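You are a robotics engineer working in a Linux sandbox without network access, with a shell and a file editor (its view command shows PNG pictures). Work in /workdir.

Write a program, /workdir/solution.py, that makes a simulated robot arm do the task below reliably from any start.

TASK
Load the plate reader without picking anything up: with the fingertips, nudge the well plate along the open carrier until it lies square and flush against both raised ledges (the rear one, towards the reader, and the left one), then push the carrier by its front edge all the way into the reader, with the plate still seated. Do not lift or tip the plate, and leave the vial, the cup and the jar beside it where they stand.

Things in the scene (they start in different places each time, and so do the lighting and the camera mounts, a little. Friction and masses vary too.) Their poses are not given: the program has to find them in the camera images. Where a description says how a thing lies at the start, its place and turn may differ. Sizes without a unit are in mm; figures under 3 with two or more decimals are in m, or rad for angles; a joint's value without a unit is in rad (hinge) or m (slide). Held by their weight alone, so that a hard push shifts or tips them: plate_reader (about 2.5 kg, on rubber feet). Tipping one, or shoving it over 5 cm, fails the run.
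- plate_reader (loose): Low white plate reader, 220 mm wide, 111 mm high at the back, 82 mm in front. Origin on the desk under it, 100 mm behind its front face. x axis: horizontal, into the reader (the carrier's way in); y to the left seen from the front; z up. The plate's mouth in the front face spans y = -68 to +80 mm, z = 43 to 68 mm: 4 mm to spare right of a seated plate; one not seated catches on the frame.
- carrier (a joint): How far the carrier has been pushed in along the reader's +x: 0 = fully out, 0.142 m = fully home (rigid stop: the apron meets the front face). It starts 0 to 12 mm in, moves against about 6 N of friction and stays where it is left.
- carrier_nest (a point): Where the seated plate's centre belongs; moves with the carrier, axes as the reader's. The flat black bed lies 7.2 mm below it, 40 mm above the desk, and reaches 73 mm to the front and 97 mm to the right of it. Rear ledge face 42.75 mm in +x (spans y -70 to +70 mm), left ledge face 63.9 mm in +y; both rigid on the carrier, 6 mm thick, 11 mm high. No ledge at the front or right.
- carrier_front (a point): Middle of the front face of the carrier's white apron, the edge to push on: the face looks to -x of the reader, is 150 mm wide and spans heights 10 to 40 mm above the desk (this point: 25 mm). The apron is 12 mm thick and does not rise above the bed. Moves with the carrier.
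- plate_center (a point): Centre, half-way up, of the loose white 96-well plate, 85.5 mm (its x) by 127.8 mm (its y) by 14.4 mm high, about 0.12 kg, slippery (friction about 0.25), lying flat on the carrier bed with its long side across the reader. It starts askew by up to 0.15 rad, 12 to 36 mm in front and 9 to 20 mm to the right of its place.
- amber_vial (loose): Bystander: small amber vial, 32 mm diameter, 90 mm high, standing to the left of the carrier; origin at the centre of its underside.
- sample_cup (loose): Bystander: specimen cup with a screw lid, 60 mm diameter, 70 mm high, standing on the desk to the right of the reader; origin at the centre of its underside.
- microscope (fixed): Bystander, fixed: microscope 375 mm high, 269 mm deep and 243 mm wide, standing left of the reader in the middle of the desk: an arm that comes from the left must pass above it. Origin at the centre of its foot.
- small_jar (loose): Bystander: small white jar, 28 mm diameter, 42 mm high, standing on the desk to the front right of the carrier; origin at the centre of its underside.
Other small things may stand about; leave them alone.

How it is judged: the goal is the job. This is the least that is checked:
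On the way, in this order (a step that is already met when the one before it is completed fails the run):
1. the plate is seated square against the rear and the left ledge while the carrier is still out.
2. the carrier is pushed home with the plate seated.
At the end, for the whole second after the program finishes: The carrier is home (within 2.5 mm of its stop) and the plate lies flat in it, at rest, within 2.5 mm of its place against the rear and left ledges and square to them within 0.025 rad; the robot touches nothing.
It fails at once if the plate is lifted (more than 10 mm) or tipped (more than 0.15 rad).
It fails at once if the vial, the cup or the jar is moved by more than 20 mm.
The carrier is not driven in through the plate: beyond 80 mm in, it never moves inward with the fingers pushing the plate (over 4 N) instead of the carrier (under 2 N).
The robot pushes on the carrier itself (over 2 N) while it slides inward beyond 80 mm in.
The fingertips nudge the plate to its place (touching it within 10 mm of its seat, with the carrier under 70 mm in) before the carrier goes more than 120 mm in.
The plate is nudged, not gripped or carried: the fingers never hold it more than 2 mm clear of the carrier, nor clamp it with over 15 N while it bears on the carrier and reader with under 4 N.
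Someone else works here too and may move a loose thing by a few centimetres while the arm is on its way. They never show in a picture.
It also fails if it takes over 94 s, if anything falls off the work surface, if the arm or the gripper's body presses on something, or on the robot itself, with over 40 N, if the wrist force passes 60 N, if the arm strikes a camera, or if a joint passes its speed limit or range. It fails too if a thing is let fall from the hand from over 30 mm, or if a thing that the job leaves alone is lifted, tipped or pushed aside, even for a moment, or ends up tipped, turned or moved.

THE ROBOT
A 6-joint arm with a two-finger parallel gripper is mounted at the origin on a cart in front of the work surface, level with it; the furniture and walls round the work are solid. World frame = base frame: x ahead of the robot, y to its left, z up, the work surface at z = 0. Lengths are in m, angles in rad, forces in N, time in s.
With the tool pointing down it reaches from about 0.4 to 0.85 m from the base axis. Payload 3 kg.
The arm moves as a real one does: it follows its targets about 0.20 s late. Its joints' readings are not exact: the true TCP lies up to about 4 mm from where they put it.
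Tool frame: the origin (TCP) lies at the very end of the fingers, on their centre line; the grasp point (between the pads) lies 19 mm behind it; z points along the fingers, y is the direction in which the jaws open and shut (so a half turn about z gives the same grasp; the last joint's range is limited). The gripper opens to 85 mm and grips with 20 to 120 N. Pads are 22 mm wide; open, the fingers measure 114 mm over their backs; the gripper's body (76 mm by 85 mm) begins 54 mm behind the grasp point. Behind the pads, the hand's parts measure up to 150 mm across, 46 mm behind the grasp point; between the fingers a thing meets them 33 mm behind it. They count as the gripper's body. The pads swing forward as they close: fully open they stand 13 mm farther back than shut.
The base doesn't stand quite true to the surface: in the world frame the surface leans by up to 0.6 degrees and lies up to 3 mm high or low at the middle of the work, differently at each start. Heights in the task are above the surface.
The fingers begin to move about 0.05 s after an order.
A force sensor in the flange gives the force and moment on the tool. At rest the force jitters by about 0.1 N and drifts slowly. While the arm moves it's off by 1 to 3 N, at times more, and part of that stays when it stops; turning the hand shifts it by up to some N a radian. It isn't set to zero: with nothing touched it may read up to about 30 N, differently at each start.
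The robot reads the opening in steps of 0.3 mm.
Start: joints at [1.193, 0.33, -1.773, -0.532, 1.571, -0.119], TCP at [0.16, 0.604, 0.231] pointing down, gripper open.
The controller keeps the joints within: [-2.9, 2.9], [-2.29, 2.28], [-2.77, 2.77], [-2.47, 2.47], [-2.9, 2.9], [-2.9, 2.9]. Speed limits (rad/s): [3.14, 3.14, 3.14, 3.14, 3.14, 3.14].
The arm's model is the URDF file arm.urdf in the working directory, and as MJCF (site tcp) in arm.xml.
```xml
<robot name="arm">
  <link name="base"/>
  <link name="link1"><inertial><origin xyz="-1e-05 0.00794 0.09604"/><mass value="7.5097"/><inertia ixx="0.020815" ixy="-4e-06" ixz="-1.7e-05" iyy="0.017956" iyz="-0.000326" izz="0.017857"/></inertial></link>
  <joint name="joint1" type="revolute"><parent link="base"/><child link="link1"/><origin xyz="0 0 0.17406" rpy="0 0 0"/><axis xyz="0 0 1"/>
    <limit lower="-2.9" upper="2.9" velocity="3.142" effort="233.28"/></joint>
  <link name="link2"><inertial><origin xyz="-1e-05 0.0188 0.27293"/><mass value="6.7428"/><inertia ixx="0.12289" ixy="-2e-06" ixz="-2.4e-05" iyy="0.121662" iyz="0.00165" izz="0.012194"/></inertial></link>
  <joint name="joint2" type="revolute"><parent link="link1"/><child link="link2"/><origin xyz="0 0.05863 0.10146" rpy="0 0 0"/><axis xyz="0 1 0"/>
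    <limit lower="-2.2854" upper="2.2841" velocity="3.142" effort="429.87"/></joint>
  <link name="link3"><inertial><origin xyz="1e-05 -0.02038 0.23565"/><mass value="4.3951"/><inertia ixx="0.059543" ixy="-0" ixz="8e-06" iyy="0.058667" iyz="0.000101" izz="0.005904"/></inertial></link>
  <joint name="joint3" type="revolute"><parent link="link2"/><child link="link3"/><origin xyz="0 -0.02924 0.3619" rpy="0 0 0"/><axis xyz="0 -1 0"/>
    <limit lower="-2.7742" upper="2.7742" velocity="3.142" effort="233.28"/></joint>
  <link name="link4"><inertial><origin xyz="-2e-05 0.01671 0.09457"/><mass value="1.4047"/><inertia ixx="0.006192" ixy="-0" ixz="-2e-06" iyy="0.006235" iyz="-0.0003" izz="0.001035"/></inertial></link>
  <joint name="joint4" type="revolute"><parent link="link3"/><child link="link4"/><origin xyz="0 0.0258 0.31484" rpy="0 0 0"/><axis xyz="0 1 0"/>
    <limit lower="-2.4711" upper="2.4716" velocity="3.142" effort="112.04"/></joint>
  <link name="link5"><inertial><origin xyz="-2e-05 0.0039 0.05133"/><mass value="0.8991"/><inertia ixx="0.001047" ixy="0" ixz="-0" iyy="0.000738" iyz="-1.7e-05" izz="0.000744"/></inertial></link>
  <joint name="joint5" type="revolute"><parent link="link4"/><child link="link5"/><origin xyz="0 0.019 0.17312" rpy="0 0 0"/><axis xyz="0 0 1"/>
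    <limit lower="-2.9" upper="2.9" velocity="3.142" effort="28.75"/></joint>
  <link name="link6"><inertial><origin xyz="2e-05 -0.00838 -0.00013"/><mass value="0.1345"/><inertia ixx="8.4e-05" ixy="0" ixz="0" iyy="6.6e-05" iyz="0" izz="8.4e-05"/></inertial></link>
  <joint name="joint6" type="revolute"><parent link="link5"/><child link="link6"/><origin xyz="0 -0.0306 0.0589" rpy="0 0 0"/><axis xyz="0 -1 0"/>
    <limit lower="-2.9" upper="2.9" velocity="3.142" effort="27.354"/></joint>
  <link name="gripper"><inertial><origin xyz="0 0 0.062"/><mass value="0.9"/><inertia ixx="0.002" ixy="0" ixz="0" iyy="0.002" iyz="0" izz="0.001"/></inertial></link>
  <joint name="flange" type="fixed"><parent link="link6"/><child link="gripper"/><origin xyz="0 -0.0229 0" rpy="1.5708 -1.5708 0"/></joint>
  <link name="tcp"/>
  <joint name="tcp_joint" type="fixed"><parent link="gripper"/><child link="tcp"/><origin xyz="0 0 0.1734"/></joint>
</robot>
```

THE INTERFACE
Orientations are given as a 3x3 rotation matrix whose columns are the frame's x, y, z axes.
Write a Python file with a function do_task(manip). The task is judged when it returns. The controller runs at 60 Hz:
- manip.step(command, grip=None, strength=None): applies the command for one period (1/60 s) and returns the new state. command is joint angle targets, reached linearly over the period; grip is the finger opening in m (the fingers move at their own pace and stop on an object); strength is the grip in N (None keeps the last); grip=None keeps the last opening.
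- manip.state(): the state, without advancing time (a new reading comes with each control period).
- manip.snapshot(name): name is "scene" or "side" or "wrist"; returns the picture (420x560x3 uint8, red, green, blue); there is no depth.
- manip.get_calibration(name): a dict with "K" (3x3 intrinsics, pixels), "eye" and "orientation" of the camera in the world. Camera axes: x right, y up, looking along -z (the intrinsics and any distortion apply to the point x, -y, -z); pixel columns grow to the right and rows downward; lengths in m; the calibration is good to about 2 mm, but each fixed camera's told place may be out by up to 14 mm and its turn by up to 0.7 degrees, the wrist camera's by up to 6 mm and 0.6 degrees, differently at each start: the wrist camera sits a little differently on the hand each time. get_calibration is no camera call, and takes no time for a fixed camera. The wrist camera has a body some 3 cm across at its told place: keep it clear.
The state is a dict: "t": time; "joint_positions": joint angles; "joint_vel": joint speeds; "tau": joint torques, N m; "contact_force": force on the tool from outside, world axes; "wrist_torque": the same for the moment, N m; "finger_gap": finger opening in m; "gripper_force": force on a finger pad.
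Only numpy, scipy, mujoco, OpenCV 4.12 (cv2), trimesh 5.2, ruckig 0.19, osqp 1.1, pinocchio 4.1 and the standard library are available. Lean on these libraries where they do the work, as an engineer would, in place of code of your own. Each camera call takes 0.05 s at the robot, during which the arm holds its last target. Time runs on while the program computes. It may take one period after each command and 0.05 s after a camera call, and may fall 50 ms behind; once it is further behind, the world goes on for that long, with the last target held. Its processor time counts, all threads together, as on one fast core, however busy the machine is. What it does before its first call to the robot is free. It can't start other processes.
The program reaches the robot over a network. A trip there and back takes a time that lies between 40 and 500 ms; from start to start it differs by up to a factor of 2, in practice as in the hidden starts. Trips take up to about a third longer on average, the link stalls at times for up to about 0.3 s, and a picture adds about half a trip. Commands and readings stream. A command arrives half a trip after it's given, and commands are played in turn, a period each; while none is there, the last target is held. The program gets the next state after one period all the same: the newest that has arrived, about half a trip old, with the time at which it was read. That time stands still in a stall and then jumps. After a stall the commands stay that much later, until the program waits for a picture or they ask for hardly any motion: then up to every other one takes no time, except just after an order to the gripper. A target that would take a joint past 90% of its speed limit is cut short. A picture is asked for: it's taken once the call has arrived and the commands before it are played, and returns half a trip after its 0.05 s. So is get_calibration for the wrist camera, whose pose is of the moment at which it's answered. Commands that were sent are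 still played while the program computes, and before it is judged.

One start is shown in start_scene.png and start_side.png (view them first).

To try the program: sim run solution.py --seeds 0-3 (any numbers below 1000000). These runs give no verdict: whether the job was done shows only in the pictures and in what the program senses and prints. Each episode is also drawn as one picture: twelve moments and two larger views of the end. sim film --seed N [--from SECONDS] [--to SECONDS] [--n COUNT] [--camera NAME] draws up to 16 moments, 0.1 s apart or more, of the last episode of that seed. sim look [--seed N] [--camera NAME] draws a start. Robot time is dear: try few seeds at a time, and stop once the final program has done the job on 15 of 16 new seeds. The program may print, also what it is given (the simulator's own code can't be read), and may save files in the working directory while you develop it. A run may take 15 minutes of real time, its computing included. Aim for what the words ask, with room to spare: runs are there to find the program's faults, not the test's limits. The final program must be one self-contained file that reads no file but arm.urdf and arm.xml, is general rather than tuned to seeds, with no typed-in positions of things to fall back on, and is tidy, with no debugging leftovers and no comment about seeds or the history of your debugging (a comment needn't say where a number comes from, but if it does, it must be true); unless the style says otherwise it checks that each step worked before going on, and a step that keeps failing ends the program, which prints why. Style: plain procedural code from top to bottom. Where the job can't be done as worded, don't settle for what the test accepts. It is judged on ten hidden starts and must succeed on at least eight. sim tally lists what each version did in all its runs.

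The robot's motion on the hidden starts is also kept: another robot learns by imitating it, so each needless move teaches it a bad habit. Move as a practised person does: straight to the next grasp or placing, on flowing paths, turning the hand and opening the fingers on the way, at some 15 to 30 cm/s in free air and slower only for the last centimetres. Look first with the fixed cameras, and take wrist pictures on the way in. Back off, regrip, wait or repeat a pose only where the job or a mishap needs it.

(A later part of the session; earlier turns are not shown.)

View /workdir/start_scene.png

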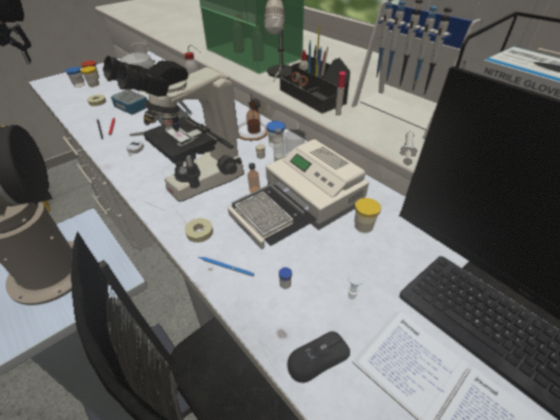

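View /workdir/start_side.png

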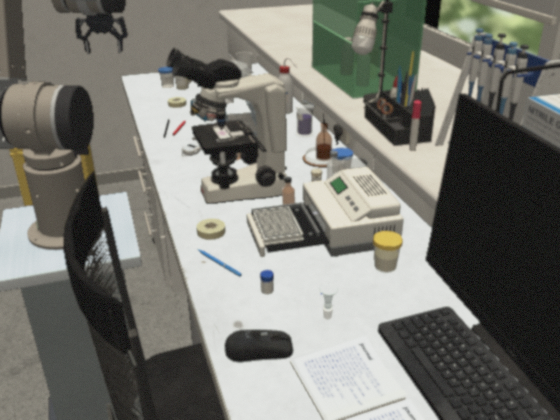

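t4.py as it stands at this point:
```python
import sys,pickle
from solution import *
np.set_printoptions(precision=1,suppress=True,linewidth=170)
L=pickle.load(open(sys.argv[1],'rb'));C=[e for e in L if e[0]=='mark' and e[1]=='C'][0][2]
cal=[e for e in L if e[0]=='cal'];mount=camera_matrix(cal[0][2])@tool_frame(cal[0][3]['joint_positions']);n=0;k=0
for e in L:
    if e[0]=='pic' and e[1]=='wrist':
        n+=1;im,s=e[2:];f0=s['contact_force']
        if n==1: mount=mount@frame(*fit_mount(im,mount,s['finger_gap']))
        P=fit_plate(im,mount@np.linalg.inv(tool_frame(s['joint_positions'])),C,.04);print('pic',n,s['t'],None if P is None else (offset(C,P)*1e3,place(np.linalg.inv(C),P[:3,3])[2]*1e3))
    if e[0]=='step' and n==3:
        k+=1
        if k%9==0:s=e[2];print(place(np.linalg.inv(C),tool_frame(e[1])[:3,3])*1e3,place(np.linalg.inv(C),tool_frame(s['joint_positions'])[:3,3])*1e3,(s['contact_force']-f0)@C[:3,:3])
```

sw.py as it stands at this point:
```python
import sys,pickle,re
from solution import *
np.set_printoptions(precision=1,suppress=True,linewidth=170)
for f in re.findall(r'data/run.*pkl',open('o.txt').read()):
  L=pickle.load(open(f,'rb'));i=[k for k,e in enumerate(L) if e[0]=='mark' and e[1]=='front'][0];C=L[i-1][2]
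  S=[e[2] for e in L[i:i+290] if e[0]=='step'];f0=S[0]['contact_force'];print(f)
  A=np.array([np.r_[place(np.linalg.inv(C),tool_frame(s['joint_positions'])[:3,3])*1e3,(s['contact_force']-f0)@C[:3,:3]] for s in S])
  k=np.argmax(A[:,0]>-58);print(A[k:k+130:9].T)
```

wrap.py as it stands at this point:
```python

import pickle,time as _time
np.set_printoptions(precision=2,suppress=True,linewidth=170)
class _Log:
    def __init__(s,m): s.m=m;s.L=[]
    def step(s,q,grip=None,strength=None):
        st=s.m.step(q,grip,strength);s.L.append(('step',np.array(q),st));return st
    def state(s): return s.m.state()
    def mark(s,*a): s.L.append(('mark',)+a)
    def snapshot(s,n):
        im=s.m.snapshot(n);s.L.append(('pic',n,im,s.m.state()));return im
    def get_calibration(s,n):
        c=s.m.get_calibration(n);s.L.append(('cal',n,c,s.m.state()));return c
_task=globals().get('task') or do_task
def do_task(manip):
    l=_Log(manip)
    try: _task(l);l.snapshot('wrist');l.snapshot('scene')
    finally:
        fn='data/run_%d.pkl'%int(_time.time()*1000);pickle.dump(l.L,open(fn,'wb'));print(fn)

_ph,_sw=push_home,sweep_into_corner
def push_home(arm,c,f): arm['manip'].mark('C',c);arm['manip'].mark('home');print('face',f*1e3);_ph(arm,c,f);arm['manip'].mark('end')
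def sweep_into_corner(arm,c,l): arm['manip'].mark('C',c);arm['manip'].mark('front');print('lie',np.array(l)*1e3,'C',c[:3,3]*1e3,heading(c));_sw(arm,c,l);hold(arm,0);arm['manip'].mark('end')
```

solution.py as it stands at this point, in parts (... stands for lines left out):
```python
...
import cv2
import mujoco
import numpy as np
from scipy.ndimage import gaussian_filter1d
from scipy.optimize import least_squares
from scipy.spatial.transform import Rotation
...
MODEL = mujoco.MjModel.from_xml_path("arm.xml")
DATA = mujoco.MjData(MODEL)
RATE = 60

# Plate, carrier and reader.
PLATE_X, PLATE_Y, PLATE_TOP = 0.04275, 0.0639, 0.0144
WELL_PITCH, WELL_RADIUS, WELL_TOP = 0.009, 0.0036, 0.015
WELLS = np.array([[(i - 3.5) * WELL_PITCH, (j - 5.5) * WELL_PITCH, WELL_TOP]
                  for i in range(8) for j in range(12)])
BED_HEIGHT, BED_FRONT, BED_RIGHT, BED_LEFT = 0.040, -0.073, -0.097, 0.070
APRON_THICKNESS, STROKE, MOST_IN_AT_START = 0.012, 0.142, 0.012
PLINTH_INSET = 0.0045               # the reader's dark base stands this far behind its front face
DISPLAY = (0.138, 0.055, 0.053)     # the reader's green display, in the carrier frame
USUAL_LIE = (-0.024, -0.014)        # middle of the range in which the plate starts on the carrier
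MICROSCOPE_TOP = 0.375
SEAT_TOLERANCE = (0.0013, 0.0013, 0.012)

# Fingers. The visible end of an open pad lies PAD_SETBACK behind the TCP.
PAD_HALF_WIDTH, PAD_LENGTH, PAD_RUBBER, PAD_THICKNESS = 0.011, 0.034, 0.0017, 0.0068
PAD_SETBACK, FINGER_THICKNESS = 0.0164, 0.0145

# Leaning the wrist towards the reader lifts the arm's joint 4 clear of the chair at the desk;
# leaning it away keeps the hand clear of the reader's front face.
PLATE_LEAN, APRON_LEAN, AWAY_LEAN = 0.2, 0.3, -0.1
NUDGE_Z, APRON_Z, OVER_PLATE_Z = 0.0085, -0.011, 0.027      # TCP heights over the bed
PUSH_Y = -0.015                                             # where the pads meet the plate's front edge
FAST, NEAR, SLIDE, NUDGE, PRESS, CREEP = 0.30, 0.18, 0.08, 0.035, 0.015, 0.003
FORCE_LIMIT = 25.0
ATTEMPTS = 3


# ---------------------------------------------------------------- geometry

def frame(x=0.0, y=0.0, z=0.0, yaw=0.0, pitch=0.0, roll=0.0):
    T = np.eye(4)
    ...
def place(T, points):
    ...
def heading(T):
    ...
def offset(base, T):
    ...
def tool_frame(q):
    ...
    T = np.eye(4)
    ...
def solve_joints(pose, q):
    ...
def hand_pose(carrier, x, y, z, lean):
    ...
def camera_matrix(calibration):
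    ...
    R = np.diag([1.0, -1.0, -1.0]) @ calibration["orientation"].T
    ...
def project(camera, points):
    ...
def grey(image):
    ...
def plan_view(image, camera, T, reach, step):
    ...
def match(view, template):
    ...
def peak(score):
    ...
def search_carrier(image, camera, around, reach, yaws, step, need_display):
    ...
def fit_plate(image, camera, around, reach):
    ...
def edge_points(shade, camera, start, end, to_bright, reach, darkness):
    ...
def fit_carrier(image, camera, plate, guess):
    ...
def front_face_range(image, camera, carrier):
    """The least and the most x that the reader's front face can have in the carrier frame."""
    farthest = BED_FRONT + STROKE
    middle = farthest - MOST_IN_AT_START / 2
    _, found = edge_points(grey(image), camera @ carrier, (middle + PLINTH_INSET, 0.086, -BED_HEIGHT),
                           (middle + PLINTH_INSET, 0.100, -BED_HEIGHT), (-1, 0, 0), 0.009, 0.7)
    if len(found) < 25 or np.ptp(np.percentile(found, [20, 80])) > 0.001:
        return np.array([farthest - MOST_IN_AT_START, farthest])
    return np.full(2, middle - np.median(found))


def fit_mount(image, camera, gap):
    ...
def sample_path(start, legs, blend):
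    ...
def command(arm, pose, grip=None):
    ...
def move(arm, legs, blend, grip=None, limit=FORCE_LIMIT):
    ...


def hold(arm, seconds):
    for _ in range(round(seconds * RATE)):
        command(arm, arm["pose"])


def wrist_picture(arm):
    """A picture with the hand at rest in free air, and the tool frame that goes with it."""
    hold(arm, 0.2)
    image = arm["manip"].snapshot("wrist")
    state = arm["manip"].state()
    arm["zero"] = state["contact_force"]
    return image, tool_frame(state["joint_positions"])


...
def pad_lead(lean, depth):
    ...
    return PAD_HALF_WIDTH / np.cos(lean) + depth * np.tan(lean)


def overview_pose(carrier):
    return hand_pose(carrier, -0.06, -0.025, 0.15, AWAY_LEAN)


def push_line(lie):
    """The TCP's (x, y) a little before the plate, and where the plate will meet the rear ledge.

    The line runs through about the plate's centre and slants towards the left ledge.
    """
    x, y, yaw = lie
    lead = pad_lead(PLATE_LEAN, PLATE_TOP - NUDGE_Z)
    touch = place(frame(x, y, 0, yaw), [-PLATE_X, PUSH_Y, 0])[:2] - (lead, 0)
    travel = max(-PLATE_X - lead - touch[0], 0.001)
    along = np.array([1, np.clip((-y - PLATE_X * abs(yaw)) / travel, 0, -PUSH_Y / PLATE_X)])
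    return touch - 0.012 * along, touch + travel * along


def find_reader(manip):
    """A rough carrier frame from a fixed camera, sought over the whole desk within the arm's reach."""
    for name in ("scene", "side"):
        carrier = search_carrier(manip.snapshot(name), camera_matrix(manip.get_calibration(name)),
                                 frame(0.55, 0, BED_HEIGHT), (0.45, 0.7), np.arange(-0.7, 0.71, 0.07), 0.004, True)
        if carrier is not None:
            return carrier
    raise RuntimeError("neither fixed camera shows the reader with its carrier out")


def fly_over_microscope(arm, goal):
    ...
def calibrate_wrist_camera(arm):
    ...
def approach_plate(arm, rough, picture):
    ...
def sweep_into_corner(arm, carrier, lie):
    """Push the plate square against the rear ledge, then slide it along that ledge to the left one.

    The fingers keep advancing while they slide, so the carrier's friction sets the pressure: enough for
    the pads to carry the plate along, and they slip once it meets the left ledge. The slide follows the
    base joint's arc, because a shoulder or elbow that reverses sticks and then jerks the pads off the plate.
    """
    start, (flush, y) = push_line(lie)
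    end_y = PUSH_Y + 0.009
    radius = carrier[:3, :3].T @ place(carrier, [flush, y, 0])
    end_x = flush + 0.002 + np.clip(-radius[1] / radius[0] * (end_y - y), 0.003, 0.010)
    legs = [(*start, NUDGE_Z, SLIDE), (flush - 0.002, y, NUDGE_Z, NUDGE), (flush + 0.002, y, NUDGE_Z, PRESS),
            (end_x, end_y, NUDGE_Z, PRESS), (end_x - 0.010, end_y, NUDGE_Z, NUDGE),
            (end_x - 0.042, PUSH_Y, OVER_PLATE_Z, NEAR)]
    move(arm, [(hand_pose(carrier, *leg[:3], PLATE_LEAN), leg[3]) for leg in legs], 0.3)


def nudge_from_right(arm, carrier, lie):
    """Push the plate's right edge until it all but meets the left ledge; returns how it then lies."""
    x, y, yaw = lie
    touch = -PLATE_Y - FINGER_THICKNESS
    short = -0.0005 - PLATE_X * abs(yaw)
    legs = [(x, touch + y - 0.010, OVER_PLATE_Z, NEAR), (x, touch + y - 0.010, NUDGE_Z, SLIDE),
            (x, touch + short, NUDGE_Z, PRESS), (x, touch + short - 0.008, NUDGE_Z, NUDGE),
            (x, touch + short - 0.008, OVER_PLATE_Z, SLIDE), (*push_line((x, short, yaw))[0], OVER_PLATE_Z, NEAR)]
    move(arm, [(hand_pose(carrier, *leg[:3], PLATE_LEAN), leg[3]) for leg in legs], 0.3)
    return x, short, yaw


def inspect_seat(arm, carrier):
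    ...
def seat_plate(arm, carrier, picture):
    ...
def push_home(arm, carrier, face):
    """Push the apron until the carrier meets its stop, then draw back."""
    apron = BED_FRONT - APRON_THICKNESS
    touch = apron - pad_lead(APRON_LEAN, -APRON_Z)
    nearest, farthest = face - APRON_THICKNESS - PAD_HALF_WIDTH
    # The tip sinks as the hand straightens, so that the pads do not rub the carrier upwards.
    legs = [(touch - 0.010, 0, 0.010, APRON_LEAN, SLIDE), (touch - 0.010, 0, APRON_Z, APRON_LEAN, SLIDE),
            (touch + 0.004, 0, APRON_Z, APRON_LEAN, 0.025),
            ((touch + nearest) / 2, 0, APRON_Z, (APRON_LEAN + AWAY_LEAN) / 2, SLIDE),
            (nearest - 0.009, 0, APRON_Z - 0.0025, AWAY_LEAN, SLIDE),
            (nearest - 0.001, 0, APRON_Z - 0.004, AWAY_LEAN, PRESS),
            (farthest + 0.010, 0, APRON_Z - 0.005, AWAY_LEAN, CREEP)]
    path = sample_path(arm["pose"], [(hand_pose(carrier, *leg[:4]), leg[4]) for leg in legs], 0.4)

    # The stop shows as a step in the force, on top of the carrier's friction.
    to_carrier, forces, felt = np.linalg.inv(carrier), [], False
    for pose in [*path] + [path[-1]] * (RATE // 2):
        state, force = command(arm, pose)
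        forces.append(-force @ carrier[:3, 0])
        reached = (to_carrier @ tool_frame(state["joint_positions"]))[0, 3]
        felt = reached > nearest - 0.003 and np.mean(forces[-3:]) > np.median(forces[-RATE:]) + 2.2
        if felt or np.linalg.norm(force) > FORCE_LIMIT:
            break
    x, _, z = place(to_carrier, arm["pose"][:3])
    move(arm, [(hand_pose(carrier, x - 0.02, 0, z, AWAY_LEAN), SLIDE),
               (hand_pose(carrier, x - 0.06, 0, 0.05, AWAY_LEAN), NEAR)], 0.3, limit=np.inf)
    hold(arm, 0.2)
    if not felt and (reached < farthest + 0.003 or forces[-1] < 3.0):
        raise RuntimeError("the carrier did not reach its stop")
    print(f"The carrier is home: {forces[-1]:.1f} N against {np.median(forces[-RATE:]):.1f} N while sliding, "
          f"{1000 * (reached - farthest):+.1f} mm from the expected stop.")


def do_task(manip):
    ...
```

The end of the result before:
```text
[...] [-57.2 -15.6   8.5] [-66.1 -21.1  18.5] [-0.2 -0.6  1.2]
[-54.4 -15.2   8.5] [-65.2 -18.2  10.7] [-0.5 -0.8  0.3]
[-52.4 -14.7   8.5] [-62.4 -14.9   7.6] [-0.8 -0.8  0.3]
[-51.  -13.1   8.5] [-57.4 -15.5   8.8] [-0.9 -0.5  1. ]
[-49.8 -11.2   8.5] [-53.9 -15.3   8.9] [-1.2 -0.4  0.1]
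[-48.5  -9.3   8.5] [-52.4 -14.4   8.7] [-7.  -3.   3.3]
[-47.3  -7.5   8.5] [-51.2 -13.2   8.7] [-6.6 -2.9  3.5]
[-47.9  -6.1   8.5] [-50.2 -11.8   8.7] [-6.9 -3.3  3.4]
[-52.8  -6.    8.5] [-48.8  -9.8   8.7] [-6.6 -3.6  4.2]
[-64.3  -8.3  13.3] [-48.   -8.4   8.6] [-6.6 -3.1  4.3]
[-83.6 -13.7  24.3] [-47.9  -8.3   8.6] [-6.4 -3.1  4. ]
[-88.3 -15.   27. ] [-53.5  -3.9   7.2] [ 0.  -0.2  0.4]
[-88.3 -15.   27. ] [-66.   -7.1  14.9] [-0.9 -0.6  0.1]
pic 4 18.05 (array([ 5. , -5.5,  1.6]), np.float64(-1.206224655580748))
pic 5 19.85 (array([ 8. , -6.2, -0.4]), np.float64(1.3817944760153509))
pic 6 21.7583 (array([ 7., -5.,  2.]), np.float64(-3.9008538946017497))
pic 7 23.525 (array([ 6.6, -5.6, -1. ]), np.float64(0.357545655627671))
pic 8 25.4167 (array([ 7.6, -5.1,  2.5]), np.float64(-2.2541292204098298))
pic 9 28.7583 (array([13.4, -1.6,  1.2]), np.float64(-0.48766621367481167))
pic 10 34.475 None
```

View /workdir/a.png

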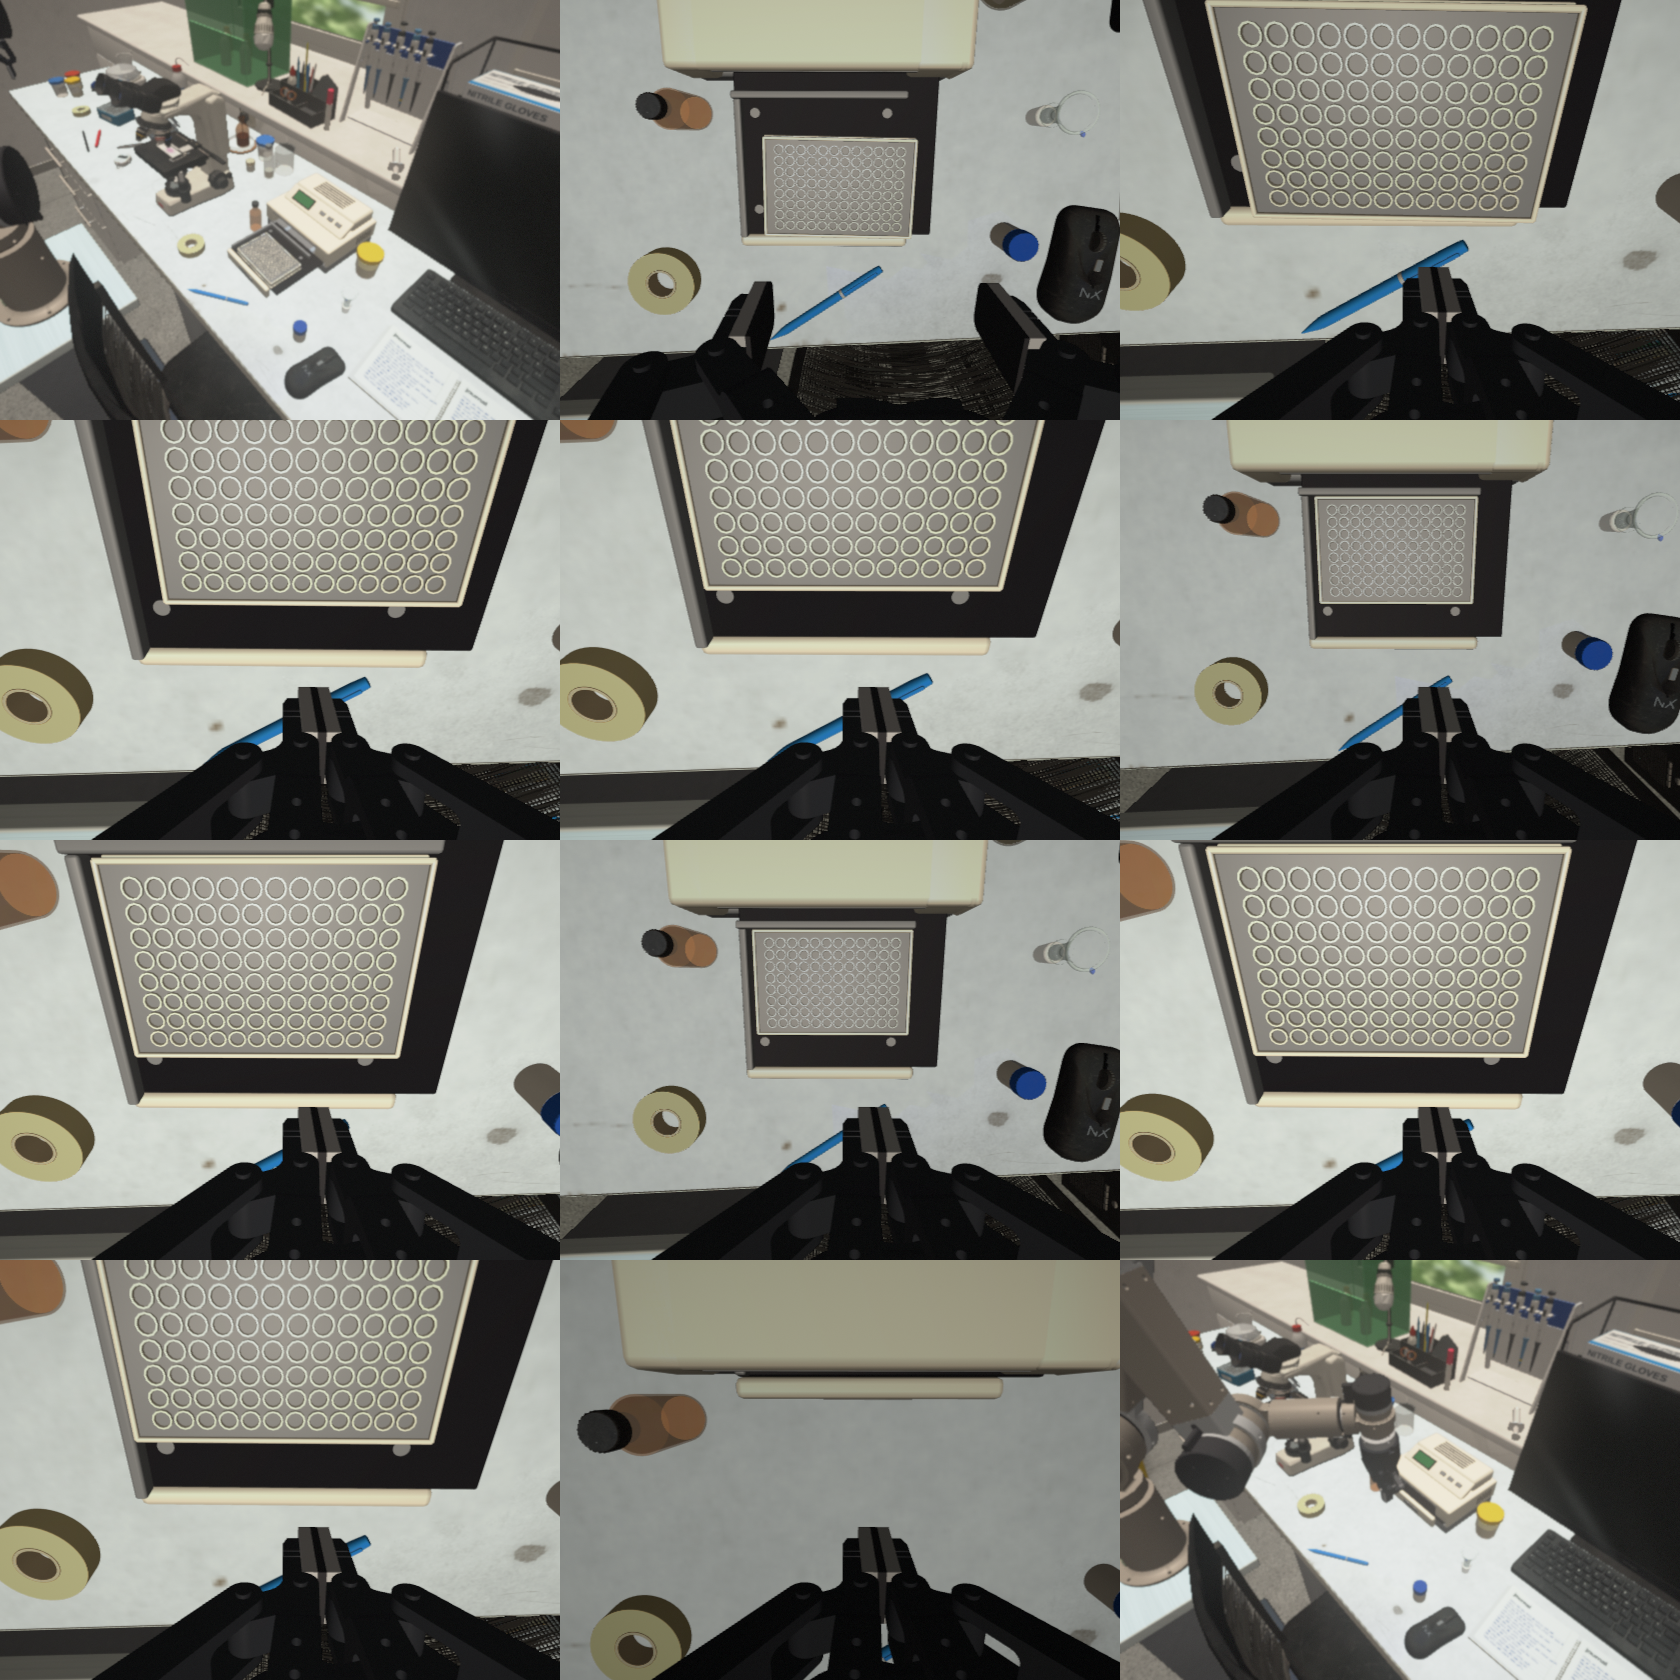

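```bash
cd /workdir; python - <<'E'
s=open('solution.py').read()
def rep(a,b):
    global s
    assert s.count(a)==1,a
    s=s.replace(a,b)
def between(a,b,t):
    global s
    s=s[:s.index(a)]+t+s[s.index(b):]
between("def hold(","def wrist_picture",'''def settle(arm):
    """Hold the pose until the arm, which follows late, has caught up with it."""
    for count in range(RATE):
        state, _ = command(arm, arm["pose"])
        behind = np.linalg.norm(tool_frame(state["joint_positions"])[:3, 3] - arm["pose"][:3])
        if count > 0.35 * RATE and behind < 0.005:
            return


''')
s=s.replace("hold(arm, 0.2)","settle(arm)")
rep("APRON_THICKNESS, STROKE, MOST_IN_AT_START = 0.012, 0.142, 0.012\n","APRON_THICKNESS, STROKE = 0.012, 0.142\nMOST_IN = 0.036                     # how far in the carrier can be while the plate is being seated\n")
s=s.replace("MOST_IN_AT_START","MOST_IN");rep("(-1, 0, 0), 0.009, 0.7)","(-1, 0, 0), MOST_IN / 2 + 0.003, 0.7)")
between("    touch = -PLATE_Y - FINGER","    move(arm, [(hand_pose(carrier, *leg[:3], PLATE_LEAN), leg[3]) for leg in legs], 0.3)\n    return x, short",'''    touch, gap = -PLATE_Y - FINGER_THICKNESS, PLATE_X * abs(yaw)
    after = x, -gap - 0.003, yaw
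    legs = [(x, touch + y - 0.010, OVER_PLATE_Z, NEAR), (x, touch + y - 0.010, SIDE_NUDGE_Z, SLIDE),
            (x, touch - gap + 0.001, SIDE_NUDGE_Z, PRESS), (x, touch - gap - 0.008, SIDE_NUDGE_Z, NUDGE),
            (x, touch - gap - 0.008, OVER_PLATE_Z, SLIDE), (*push_line(after)[0], OVER_PLATE_Z, NEAR)]
''')
rep("    return x, short, yaw","    return after")
rep("NUDGE_Z, APRON_Z, OVER_PLATE_Z = 0.0085, -0.011, 0.027      # TCP heights over the bed\nPUSH_Y = -0.015                                             # where","NUDGE_Z, SIDE_NUDGE_Z, APRON_Z, OVER_PLATE_Z = 0.0085, 0.0075, -0.011, 0.027    # TCP heights over the bed\nPUSH_Y = -0.015                     # where")
open('solution.py','w').write(s)
E
sed -i 's/hold(arm,0);//' wrap.py
cat > t5.py <<'E'
import pickle,glob
from solution import *
np.set_printoptions(precision=1,suppress=True,linewidth=170)
for f in sorted(glob.glob('data/run*'))[4:]:
    L=pickle.load(open(f,'rb'));cal=[e for e in L if e[0]=='cal'];mount=camera_matrix(cal[0][2])@tool_frame(cal[0][3]['joint_positions']);C=[e for e in L if e[0]=='mark' and e[1]=='C'][0][2];o=[]
    for k,(_,n,im,s) in enumerate([e for e in L if e[0]=='pic' and e[1]=='wrist']):
        tool=tool_frame(s['joint_positions'])
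        if k==0: mount=mount@frame(*fit_mount(im,mount,s['finger_gap']))
        if tool[2,3]<.15: continue
        cam=mount@np.linalg.inv(tool);R=search_carrier(im,cam,C,(.17,.2),np.arange(-.24,.25,.03),.002,False);P=fit_plate(im,cam,R@frame(*USUAL_LIE),.05);c=fit_carrier(im,cam,P,R);o.append((offset(c,R)*1e3,front_face_range(im,cam,c)*1e3))
    print(f,o)
E
python t5.py; cat solution.py wrap.py fa.py > dev.py; sim run dev.py --seeds 0,8 | tee o.txt; for f in $(grep -o 'data/run.*pkl' o.txt); do python t4.py $f | grep pic; done
```

```text
data/run_1799218034421.pkl [(array([-1.3, -0.4,  1.4]), array([68.5, 68.5]))]
data/run_1799218152065.pkl [(array([-1.3, -0.4,  1.4]), array([68.5, 68.5]))]
data/run_1799218440616.pkl [(array([-1.4, -0.4,  2. ]), array([68.5, 68.5]))]
data/run_1799218441679.pkl [(array([-0.8, -0.2,  2.9]), array([68.7, 68.7]))]
data/run_1799218443270.pkl [(array([-1.2,  0.2,  5.2]), array([62., 62.]))]
data/run_1799218448856.pkl [(array([-1.2,  0.3,  3.5]), array([57., 57.]))]
data/run_1799218645999.pkl [(array([-1.4, -0.3,  0.4]), array([59.2, 59.2]))]
data/run_1799218648184.pkl [(array([-0.7,  0.4,  3.2]), array([65.6, 65.6]))]
data/run_1799218648500.pkl [(array([-1.1,  0.3,  1.5]), array([65.5, 65.5]))]
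data/run_1799218649351.pkl [(array([-1. ,  0.7,  1.1]), array([57., 57.]))]
data/run_1799218776707.pkl [(array([-0.5,  0.6, -1.2]), array([59.2, 59.2])), (array([-1.7,  0.3, -3.6]), array([45.6, 45.6]))]
data/run_1799218779648.pkl [(array([-0.1,  0.2,  0.5]), array([57.8, 57.8])), (array([-0.8, -0.8, -1. ]), array([54., 54.])), (array([-0.5, -0. , -1.9]), array([53.5, 53.5]))]
seed 0: ran (37.17 s, 0.5 s of it while the program computed)
  peaks (forces smoothed over 0.04 s; joint_speed as a share of its limit): {'wrist_N': 19.7, 'joint_speed': 0.36}
  printed:
    The plate lies 10.2 mm from the rear ledge, 10.5 mm from the left one and 0.166 rad askew.
    lie [-10.16 -10.11 166.29] C [ 461.86 -289.45   43.74] -0.28062016237525006
    discarding [-0.22 -0.18  0.15]
    The plate or the carrier is not where it should be; looking again.
    lie [ 0.4  -0.43 -2.21] C [ 470.91 -292.04   43.74] -0.27811604608607693
    The plate lies 0.2 mm from the rear ledge, 0.2 mm from the left one and 0.000 rad askew.
    face [38.56 38.56]
    The carrier is home: 9.9 N against 6.4 N while sliding, +0.8 mm from the expected stop.
    data/run_1799218934468.pkl
seed 8: ran (34.78 s, 0.77 s of it while the program computed)
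  peaks (forces smoothed over 0.04 s; joint_speed as a share of its limit): {'wrist_N': 13.18, 'joint_speed': 0.35}
  printed:
    The plate lies 0.3 mm from the rear ledge, 14.3 mm from the left one and 0.001 rad askew.
    lie [-0.3  -3.02  0.52] C [ 437.07 -284.65   42.09] -0.06897617224353632
    discarding [-0.36 -0.5  -0.23]
    The plate or the carrier is not where it should be; looking again.
    lie [-0.06 -0.87 -1.18] C [ 446.17 -284.46   41.56] -0.06672284872337672
    The plate lies 0.3 mm from the rear ledge, 0.5 mm from the left one and 0.000 rad askew.
    face [43.2 43.2]
    The carrier is home: 12.5 N against 8.2 N while sliding, +0.1 mm from the expected stop.
    data/run_1799218931170.pkl
seed 0 drawn, picture: /workdir/pics/film_27_0.png
seed 8 drawn, picture: /workdir/pics/film_27_8.png
2 run
pic 1 6.7667 (array([-29.2, -12.7, 115.3]), np.float64(-0.1266392052390597))
pic 2 9.0583 (array([-28.6, -13.9, 113.8]), np.float64(0.12147541522383037))
pic 3 12.4167 (array([-10.1, -10.5, 166.3]), np.float64(0.10637167348956367))
pic 4 20.225 (array([ 9.5, -0.7,  0.4]), np.float64(0.017825616942454547))
pic 5 22.45 (array([9.7, 0.7, 2.4]), np.float64(0.5996693218312186))
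pic 6 24.95 (array([ 9.9, -0.4,  0.3]), np.float64(0.10937327660979351))
pic 7 28.3917 (array([14.5, -0.7,  0.4]), np.float64(0.046421786964900846))
pic 8 35.175 None
pic 1 6.35 (array([-29.9, -15.6, -19.7]), np.float64(-0.3868176695411771))
pic 2 8.5083 (array([-29.1, -15.9, -16.7]), np.float64(-0.2425898760071432))
pic 3 11.6917 (array([ -0.3, -14.3,   0.6]), np.float64(-0.00724178964477129))
pic 4 19.0583 (array([ 8.4, -0.4,  0.9]), np.float64(-0.35141165768080157))
pic 5 21.1333 (array([ 8.7, -0.9, -1.3]), np.float64(0.6862780437636579))
pic 6 23.1833 (array([ 9. , -0. ,  1.1]), np.float64(-0.5265517447457235))
pic 7 26.5167 (array([15.7, -0.3,  0.9]), np.float64(-0.3481712464726214))
pic 8 32.6917 None
```

```bash
cd /workdir; python - <<'E'
s=open('solution.py').read()
def rep(a,b):
    global s
    assert s.count(a)==1,a
    s=s.replace(a,b)
def between(a,b,t):
    global s
    s=s[:s.index(a)]+t+s[s.index(b):]
between("def push_line","def find_reader",'''def push_point(yaw):
    """The y on the plate's front edge at which a push slanting to the left also turns the plate square."""
    return np.clip(0.11 * yaw - 0.012, -0.020, 0.0)


def push_line(lie):
    """The TCP's (x, y) a little before the plate, and where the plate will meet the rear ledge."""
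    x, y, yaw = lie
    lead = pad_lead(PLATE_LEAN, PLATE_TOP - NUDGE_Z)
    touch = place(frame(x, y, 0, yaw), [-PLATE_X, push_point(yaw), 0])[:2] - (lead, 0)
    travel = max(-PLATE_X - lead - touch[0], 0.001)
    along = np.array([1, np.clip((-y - PLATE_X * abs(yaw)) / travel, 0, 0.35)])
    return touch - 0.012 * along, touch + travel * along


''')
rep("end_y = PUSH_Y + 0.009","end_y = push_point(lie[2]) + 0.009")
rep("(end_x - 0.042, PUSH_Y,","(end_x - 0.042, -0.015,")
rep("PUSH_Y = -0.015                     # where the pads meet the plate's front edge\n","")
open('solution.py','w').write(s)
E
sed -n '1,50p;255,500p' solution.py; sim run solution.py --seeds 100-105
```

```text
"""Seat a well plate on a plate reader's carrier with the shut fingertips, then push the carrier home.

The carrier frame has the reader's axes and its origin on the bed, under the nest; the plate frame
has its origin under the plate's centre. Frames are 4x4 matrices. A hand pose is (x, y, z, yaw, lean)
in the world: the TCP, the heading of the tool's x axis, and how far the wrist leans that way.
"""
import cv2
import mujoco
import numpy as np
from scipy.ndimage import gaussian_filter1d
from scipy.optimize import least_squares
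from scipy.spatial.transform import Rotation

cv2.setNumThreads(1)
MODEL = mujoco.MjModel.from_xml_path("arm.xml")
DATA = mujoco.MjData(MODEL)
RATE = 60

# Plate, carrier and reader.
PLATE_X, PLATE_Y, PLATE_TOP = 0.04275, 0.0639, 0.0144
WELL_PITCH, WELL_RADIUS, WELL_TOP = 0.009, 0.0036, 0.015
WELLS = np.array([[(i - 3.5) * WELL_PITCH, (j - 5.5) * WELL_PITCH, WELL_TOP]
                  for i in range(8) for j in range(12)])
BED_HEIGHT, BED_FRONT, BED_RIGHT, BED_LEFT = 0.040, -0.073, -0.097, 0.070
APRON_THICKNESS, STROKE = 0.012, 0.142
MOST_IN = 0.036                     # how far in the carrier can be while the plate is being seated
PLINTH_INSET = 0.0045               # the reader's dark base stands this far behind its front face
DISPLAY = (0.138, 0.055, 0.053)     # the reader's green display, in the carrier frame
USUAL_LIE = (-0.024, -0.014)        # middle of the range in which the plate starts on the carrier
MICROSCOPE_TOP = 0.375
SEAT_TOLERANCE = (0.0013, 0.0013, 0.012)

# Fingers. The visible end of an open pad lies PAD_SETBACK behind the TCP.
PAD_HALF_WIDTH, PAD_LENGTH, PAD_RUBBER, PAD_THICKNESS = 0.011, 0.034, 0.0017, 0.0068
PAD_SETBACK, FINGER_THICKNESS = 0.0164, 0.0145

# Leaning the wrist towards the reader lifts the arm's joint 4 clear of the chair at the desk;
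# leaning it away keeps the hand clear of the reader's front face.
PLATE_LEAN, APRON_LEAN, AWAY_LEAN = 0.2, 0.3, -0.1
NUDGE_Z, SIDE_NUDGE_Z, APRON_Z, OVER_PLATE_Z = 0.0085, 0.0075, -0.011, 0.027    # TCP heights over the bed
FAST, NEAR, SLIDE, NUDGE, PRESS, CREEP = 0.30, 0.18, 0.08, 0.035, 0.015, 0.003
FORCE_LIMIT = 25.0
ATTEMPTS = 3


# ---------------------------------------------------------------- geometry

def frame(x=0.0, y=0.0, z=0.0, yaw=0.0, pitch=0.0, roll=0.0):
    T = np.eye(4)
    T[:3, :3] = Rotation.from_euler("ZYX", [yaw, pitch, roll]).as_matrix()
               (x, rubber, root)], 20),
             ([(x, rubber, tip), (x, back, tip), (x, back, root), (x, rubber, root)], 70),
             ([(x, rubber, root), (x, back - 0.001, root), (0.008, rubber + 0.002, root),
               (0.008, rubber, root)], 150)]
    for reach in (24, 4):
        corners, pixels = [], []
        for side in (1, -1):
            outlines = [project(camera, np.multiply(face, (1, side, 1)) + shift) for face, _ in faces]
            low = np.floor(np.vstack(outlines).min(axis=0)).astype(int)
            cols, rows = np.ceil(np.vstack(outlines).max(axis=0)).astype(int) - low + 1
            drawing = np.zeros((rows * zoom, cols * zoom), np.uint8)
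            for outline, (_, tone) in zip(outlines, faces):
                cv2.fillPoly(drawing, [np.round(((outline - low + 0.5) * zoom - 0.5) * 16).astype(np.int32)],
                             tone, shift=4)
            blocks = drawing.reshape(rows, zoom, cols, zoom)
            window = shade[low[1] - reach:low[1] + rows + reach, low[0] - reach:low[0] + cols + reach]
            score = cv2.matchTemplate(window, blocks.mean(axis=(1, 3)).astype(np.float32), cv2.TM_CCOEFF_NORMED,
                                      mask=(blocks.min(axis=(1, 3)) > 0).astype(np.uint8))
            value, spot = peak(np.nan_to_num(score, posinf=0.0))
            if value < 0.7:
                return None
            corners.append(np.array([x, side * rubber, root]))
            pixels.append(project(camera, corners[-1] + shift) + spot[::-1])
        shift = least_squares(lambda v: (project(camera, corners + v) - pixels).ravel(), shift, x_scale=0.001).x
    return shift if np.linalg.norm(shift) < 0.012 else None


# ---------------------------------------------------------------- motion

def sample_path(start, legs, blend):
    """One pose per period along legs of (pose, speed), with corners and speed changes blended."""
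    poses = np.array([start] + [pose for pose, _ in legs])
    lengths = np.linalg.norm(np.diff(poses, axis=0) * [1, 1, 1, 0.1, 0.1], axis=1)
    times = np.r_[0, np.cumsum(lengths / [speed for _, speed in legs])]
    window = np.hanning(round(blend * RATE) + 2)[1:-1]
    ticks = np.arange(2 - len(window), times[-1] * RATE + len(window)) / RATE
    return np.column_stack([np.convolve(np.interp(ticks, times, values), window / window.sum(), "valid")
                            for values in poses.T])


def command(arm, pose, grip=None):
    """Send one pose; returns the newest state and the force on the hand."""
    arm["pose"], arm["q"] = pose, solve_joints(pose, arm["q"])
    state = arm["manip"].step(arm["q"], grip)
    return state, state["contact_force"] - arm["zero"]


def move(arm, legs, blend, grip=None, limit=FORCE_LIMIT):
    """Follow the legs; at an obstacle, back off along the same way and give up."""
    path = sample_path(arm["pose"], legs, blend)
    for count, pose in enumerate(path):
        _, force = command(arm, pose, grip)
        if np.linalg.norm(force) > limit:
            for earlier in path[count::-1][:2 * RATE]:
                command(arm, earlier)
            raise RuntimeError(f"the hand met an obstacle near {np.round(pose[:3], 3)}")


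def settle(arm):
    """Hold the pose until the arm, which follows late, has caught up with it."""
    for count in range(RATE):
        state, _ = command(arm, arm["pose"])
        behind = np.linalg.norm(tool_frame(state["joint_positions"])[:3, 3] - arm["pose"][:3])
        if count > 0.35 * RATE and behind < 0.005:
            return


def wrist_picture(arm):
    """A picture with the hand at rest in free air, and the tool frame that goes with it."""
    settle(arm)
    image = arm["manip"].snapshot("wrist")
    state = arm["manip"].state()
    arm["zero"] = state["contact_force"]
    return image, tool_frame(state["joint_positions"])


# ---------------------------------------------------------------- the job

def pad_lead(lean, depth):
    """How far ahead of the TCP the leaning pads meet a top edge that lies `depth` above the TCP."""
    return PAD_HALF_WIDTH / np.cos(lean) + depth * np.tan(lean)


def overview_pose(carrier):
    return hand_pose(carrier, -0.06, -0.025, 0.15, AWAY_LEAN)


def push_point(yaw):
    """The y on the plate's front edge at which a push slanting to the left also turns the plate square."""
    return np.clip(0.11 * yaw - 0.012, -0.020, 0.0)


def push_line(lie):
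    """The TCP's (x, y) a little before the plate, and where the plate will meet the rear ledge."""
    x, y, yaw = lie
    lead = pad_lead(PLATE_LEAN, PLATE_TOP - NUDGE_Z)
    touch = place(frame(x, y, 0, yaw), [-PLATE_X, push_point(yaw), 0])[:2] - (lead, 0)
    travel = max(-PLATE_X - lead - touch[0], 0.001)
    along = np.array([1, np.clip((-y - PLATE_X * abs(yaw)) / travel, 0, 0.35)])
    return touch - 0.012 * along, touch + travel * along


def find_reader(manip):
    """A rough carrier frame from a fixed camera, sought over the whole desk within the arm's reach."""
    for name in ("scene", "side"):
        carrier = search_carrier(manip.snapshot(name), camera_matrix(manip.get_calibration(name)),
                                 frame(0.55, 0, BED_HEIGHT), (0.45, 0.7), np.arange(-0.7, 0.71, 0.07), 0.004, True)
        if carrier is not None:
            return carrier
    raise RuntimeError("neither fixed camera shows the reader with its carrier out")


def fly_over_microscope(arm, goal):
    rise, fall = (arm["pose"] + share * (goal - arm["pose"]) for share in (0.25, 0.9))
    rise[2] = fall[2] = MICROSCOPE_TOP + 0.07
    move(arm, [(rise, FAST), (fall, FAST), (goal, FAST)], 1.0)


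def calibrate_wrist_camera(arm):
    """Correct the camera's told mount by the open pads; returns the picture used and its tool frame."""
    for _ in range(ATTEMPTS):
        image, tool = wrist_picture(arm)
        shift = fit_mount(image, arm["mount"], arm["manip"].state()["finger_gap"])
        if shift is not None:
            arm["mount"] = arm["mount"] @ frame(*shift)
            return image, tool
    raise RuntimeError("the wrist camera does not show the finger pads")


def approach_plate(arm, rough, picture):
    """Measure from above and come down before the plate; returns the carrier, the plate on it and the face."""
    for attempt in range(ATTEMPTS):
        if attempt or picture is None:
            move(arm, [(overview_pose(rough), NEAR)], 0.5)
            picture = wrist_picture(arm)
        image, tool = picture
        camera = arm["mount"] @ np.linalg.inv(tool)
        found = search_carrier(image, camera, rough, (0.17, 0.2), np.arange(-0.24, 0.25, 0.03), 0.002, False)
        rough = find_reader(arm["manip"]) if found is None else found
        plate = fit_plate(image, camera, rough @ frame(*USUAL_LIE), 0.05)
        carrier = None if plate is None else fit_carrier(image, camera, plate, rough)
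        if carrier is None:
            print("The plate and the carrier were not made out; looking again.")
            continue
        face, lie = front_face_range(image, camera, carrier), offset(carrier, plate)

        # Just above the plate, make sure that nothing has moved, and take up the arm's own error.
        move(arm, [(hand_pose(carrier, *push_line(lie)[0], OVER_PLATE_Z, PLATE_LEAN), NEAR)], 0.5, grip=0.0)
        image, tool = wrist_picture(arm)
        close = fit_plate(image, arm["mount"] @ np.linalg.inv(tool), plate, 0.02)
        if close is not None and np.all(np.abs(offset(plate, close)) < (0.005, 0.005, 0.03)):
            return close @ np.linalg.inv(plate) @ carrier, lie, face
        print("The plate has moved; looking again.")
    raise RuntimeError("the plate could not be located")


def sweep_into_corner(arm, carrier, lie):
    """Push the plate square against the rear ledge, then slide it along that ledge to the left one.

    The fingers keep advancing while they slide, so the carrier's friction sets the pressure: enough for
    the pads to carry the plate along, and they slip once it meets the left ledge. The slide follows the
    base joint's arc, because a shoulder or elbow that reverses sticks and then jerks the pads off the plate.
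    """
    start, (flush, y) = push_line(lie)
    end_y = push_point(lie[2]) + 0.009
    radius = carrier[:3, :3].T @ place(carrier, [flush, y, 0])
    end_x = flush + 0.002 + np.clip(-radius[1] / radius[0] * (end_y - y), 0.003, 0.010)
    legs = [(*start, NUDGE_Z, SLIDE), (flush - 0.002, y, NUDGE_Z, NUDGE), (flush + 0.002, y, NUDGE_Z, PRESS),
            (end_x, end_y, NUDGE_Z, PRESS), (end_x - 0.010, end_y, NUDGE_Z, NUDGE),
            (end_x - 0.042, -0.015, OVER_PLATE_Z, NEAR)]
    move(arm, [(hand_pose(carrier, *leg[:3], PLATE_LEAN), leg[3]) for leg in legs], 0.3)


def nudge_from_right(arm, carrier, lie):
    """Push the plate's right edge until it all but meets the left ledge; returns how it then lies."""
    x, y, yaw = lie
    touch, gap = -PLATE_Y - FINGER_THICKNESS, PLATE_X * abs(yaw)
    after = x, -gap - 0.003, yaw
    legs = [(x, touch + y - 0.010, OVER_PLATE_Z, NEAR), (x, touch + y - 0.010, SIDE_NUDGE_Z, SLIDE),
            (x, touch - gap + 0.001, SIDE_NUDGE_Z, PRESS), (x, touch - gap - 0.008, SIDE_NUDGE_Z, NUDGE),
            (x, touch - gap - 0.008, OVER_PLATE_Z, SLIDE), (*push_line(after)[0], OVER_PLATE_Z, NEAR)]
    move(arm, [(hand_pose(carrier, *leg[:3], PLATE_LEAN), leg[3]) for leg in legs], 0.3)
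    return after


def inspect_seat(arm, carrier):
    """The carrier frame, which the sweep has pushed in a little, and how the plate lies on it; or None."""
    image, tool = wrist_picture(arm)
    camera = arm["mount"] @ np.linalg.inv(tool)
    plate = fit_plate(image, camera, carrier, 0.03)
    if plate is None:
        return None
    found = fit_carrier(image, camera, plate, carrier @ frame(np.clip(offset(carrier, plate)[0], 0, 0.015)))
    return None if found is None else (found, offset(found, plate))


def seat_plate(arm, carrier, picture):
    """Returns the carrier frame and the front face's range once the plate is seen against both ledges."""
    seen = None
    for _ in range(ATTEMPTS):
        if seen is None:
            carrier, lie, face = approach_plate(arm, carrier, picture)
        elif lie[1] < -0.003:
            lie = nudge_from_right(arm, carrier, lie)
        sweep_into_corner(arm, carrier, lie)
        seen, picture = inspect_seat(arm, carrier), None
        if seen is None:
            print("The plate or the carrier is not where it should be; looking again.")
            continue
        face = face - offset(carrier, seen[0])[0]
        carrier, lie = seen
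        print(f"The plate lies {-1000 * lie[0]:.1f} mm from the rear ledge, {-1000 * lie[1]:.1f} mm from the "
              f"left one and {abs(lie[2]):.3f} rad askew.")
        if np.all(np.abs(lie) < SEAT_TOLERANCE):
            return carrier, face
    raise RuntimeError("the plate would not seat, so the carrier was left out")


def push_home(arm, carrier, face):
    """Push the apron until the carrier meets its stop, then draw back."""
    apron = BED_FRONT - APRON_THICKNESS
    touch = apron - pad_lead(APRON_LEAN, -APRON_Z)
    nearest, farthest = face - APRON_THICKNESS - PAD_HALF_WIDTH
    # The tip sinks as the hand straightens, so that the pads do not rub the carrier upwards.
    legs = [(touch - 0.010, 0, 0.010, APRON_LEAN, SLIDE), (touch - 0.010, 0, APRON_Z, APRON_LEAN, SLIDE),
            (touch + 0.004, 0, APRON_Z, APRON_LEAN, 0.025),
            ((touch + nearest) / 2, 0, APRON_Z, (APRON_LEAN + AWAY_LEAN) / 2, SLIDE),
            (nearest - 0.009, 0, APRON_Z - 0.0025, AWAY_LEAN, SLIDE),
            (nearest - 0.001, 0, APRON_Z - 0.004, AWAY_LEAN, PRESS),
            (farthest + 0.010, 0, APRON_Z - 0.005, AWAY_LEAN, CREEP)]
    path = sample_path(arm["pose"], [(hand_pose(carrier, *leg[:4]), leg[4]) for leg in legs], 0.4)

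    # The stop shows as a step in the force, on top of the carrier's friction.
    to_carrier, forces, felt = np.linalg.inv(carrier), [], False
    for pose in [*path] + [path[-1]] * (RATE // 2):
        state, force = command(arm, pose)
        forces.append(-force @ carrier[:3, 0])
        reached = (to_carrier @ tool_frame(state["joint_positions"]))[0, 3]
        felt = reached > nearest - 0.003 and np.mean(forces[-3:]) > np.median(forces[-RATE:]) + 2.2
        if felt or np.linalg.norm(force) > FORCE_LIMIT:
            break
    x, _, z = place(to_carrier, arm["pose"][:3])
    move(arm, [(hand_pose(carrier, x - 0.02, 0, z, AWAY_LEAN), SLIDE),
               (hand_pose(carrier, x - 0.06, 0, 0.05, AWAY_LEAN), NEAR)], 0.3, limit=np.inf)
    settle(arm)
    if not felt and (reached < farthest + 0.003 or forces[-1] < 3.0):
seed 100: ran (21.29 s, 0.28 s of it while the program computed)
  peaks (forces smoothed over 0.04 s; joint_speed as a share of its limit): {'wrist_N': 15.37, 'joint_speed': 0.37}
  printed:
    The plate lies 0.2 mm from the rear ledge, 0.4 mm from the left one and 0.000 rad askew.
    The carrier is home: 10.2 N against 6.9 N while sliding, +0.8 mm from the expected stop.
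seed 101: ran (22.28 s, 0.28 s of it while the program computed)
  peaks (forces smoothed over 0.04 s; joint_speed as a share of its limit): {'wrist_N': 18.12, 'joint_speed': 0.36}
  printed:
    The plate lies 0.3 mm from the rear ledge, 0.6 mm from the left one and 0.001 rad askew.
    The carrier is home: 9.3 N against 6.4 N while sliding, +0.1 mm from the expected stop.
seed 102: ran (21.42 s, 0.28 s of it while the program computed)
  peaks (forces smoothed over 0.04 s; joint_speed as a share of its limit): {'wrist_N': 12.59, 'joint_speed': 0.36}
  printed:
    The plate lies 0.1 mm from the rear ledge, 0.2 mm from the left one and 0.000 rad askew.
    The carrier is home: 10.9 N against 7.2 N while sliding, +0.3 mm from the expected stop.
seed 103: ran (22.16 s, 0.28 s of it while the program computed)
  peaks (forces smoothed over 0.04 s; joint_speed as a share of its limit): {'wrist_N': 19.14, 'joint_speed': 0.35}
  printed:
    The plate lies 0.2 mm from the rear ledge, 0.4 mm from the left one and 0.000 rad askew.
    The carrier is home: 10.1 N against 6.8 N while sliding, +0.3 mm from the expected stop.
seed 104: ran (20.16 s, 0.24 s of it while the program computed)
  peaks (forces smoothed over 0.04 s; joint_speed as a share of its limit): {'wrist_N': 12.43, 'joint_speed': 0.37}
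  printed:
    The plate lies 0.1 mm from the rear ledge, 0.4 mm from the left one and 0.000 rad askew.
    The carrier is home: 10.4 N against 6.5 N while sliding, +0.2 mm from the expected stop.
seed 105: ran (21.28 s, 0.27 s of it while the program computed)
  peaks (forces smoothed over 0.04 s; joint_speed as a share of its limit): {'wrist_N': 14.14, 'joint_speed': 0.36}
  printed:
    The plate lies 0.2 mm from the rear ledge, 0.4 mm from the left one and 0.001 rad askew.
    The carrier is home: 12.8 N against 9.2 N while sliding, +0.5 mm from the expected stop.
seed 100 drawn, picture: /workdir/pics/film_33_100.png
seed 101 drawn, picture: /workdir/pics/film_33_101.png
seed 102 drawn, picture: /workdir/pics/film_33_102.png
seed 103 drawn, picture: /workdir/pics/film_33_103.png
seed 104 drawn, picture: /workdir/pics/film_33_104.png
seed 105 drawn, picture: /workdir/pics/film_33_105.png
6 run
```

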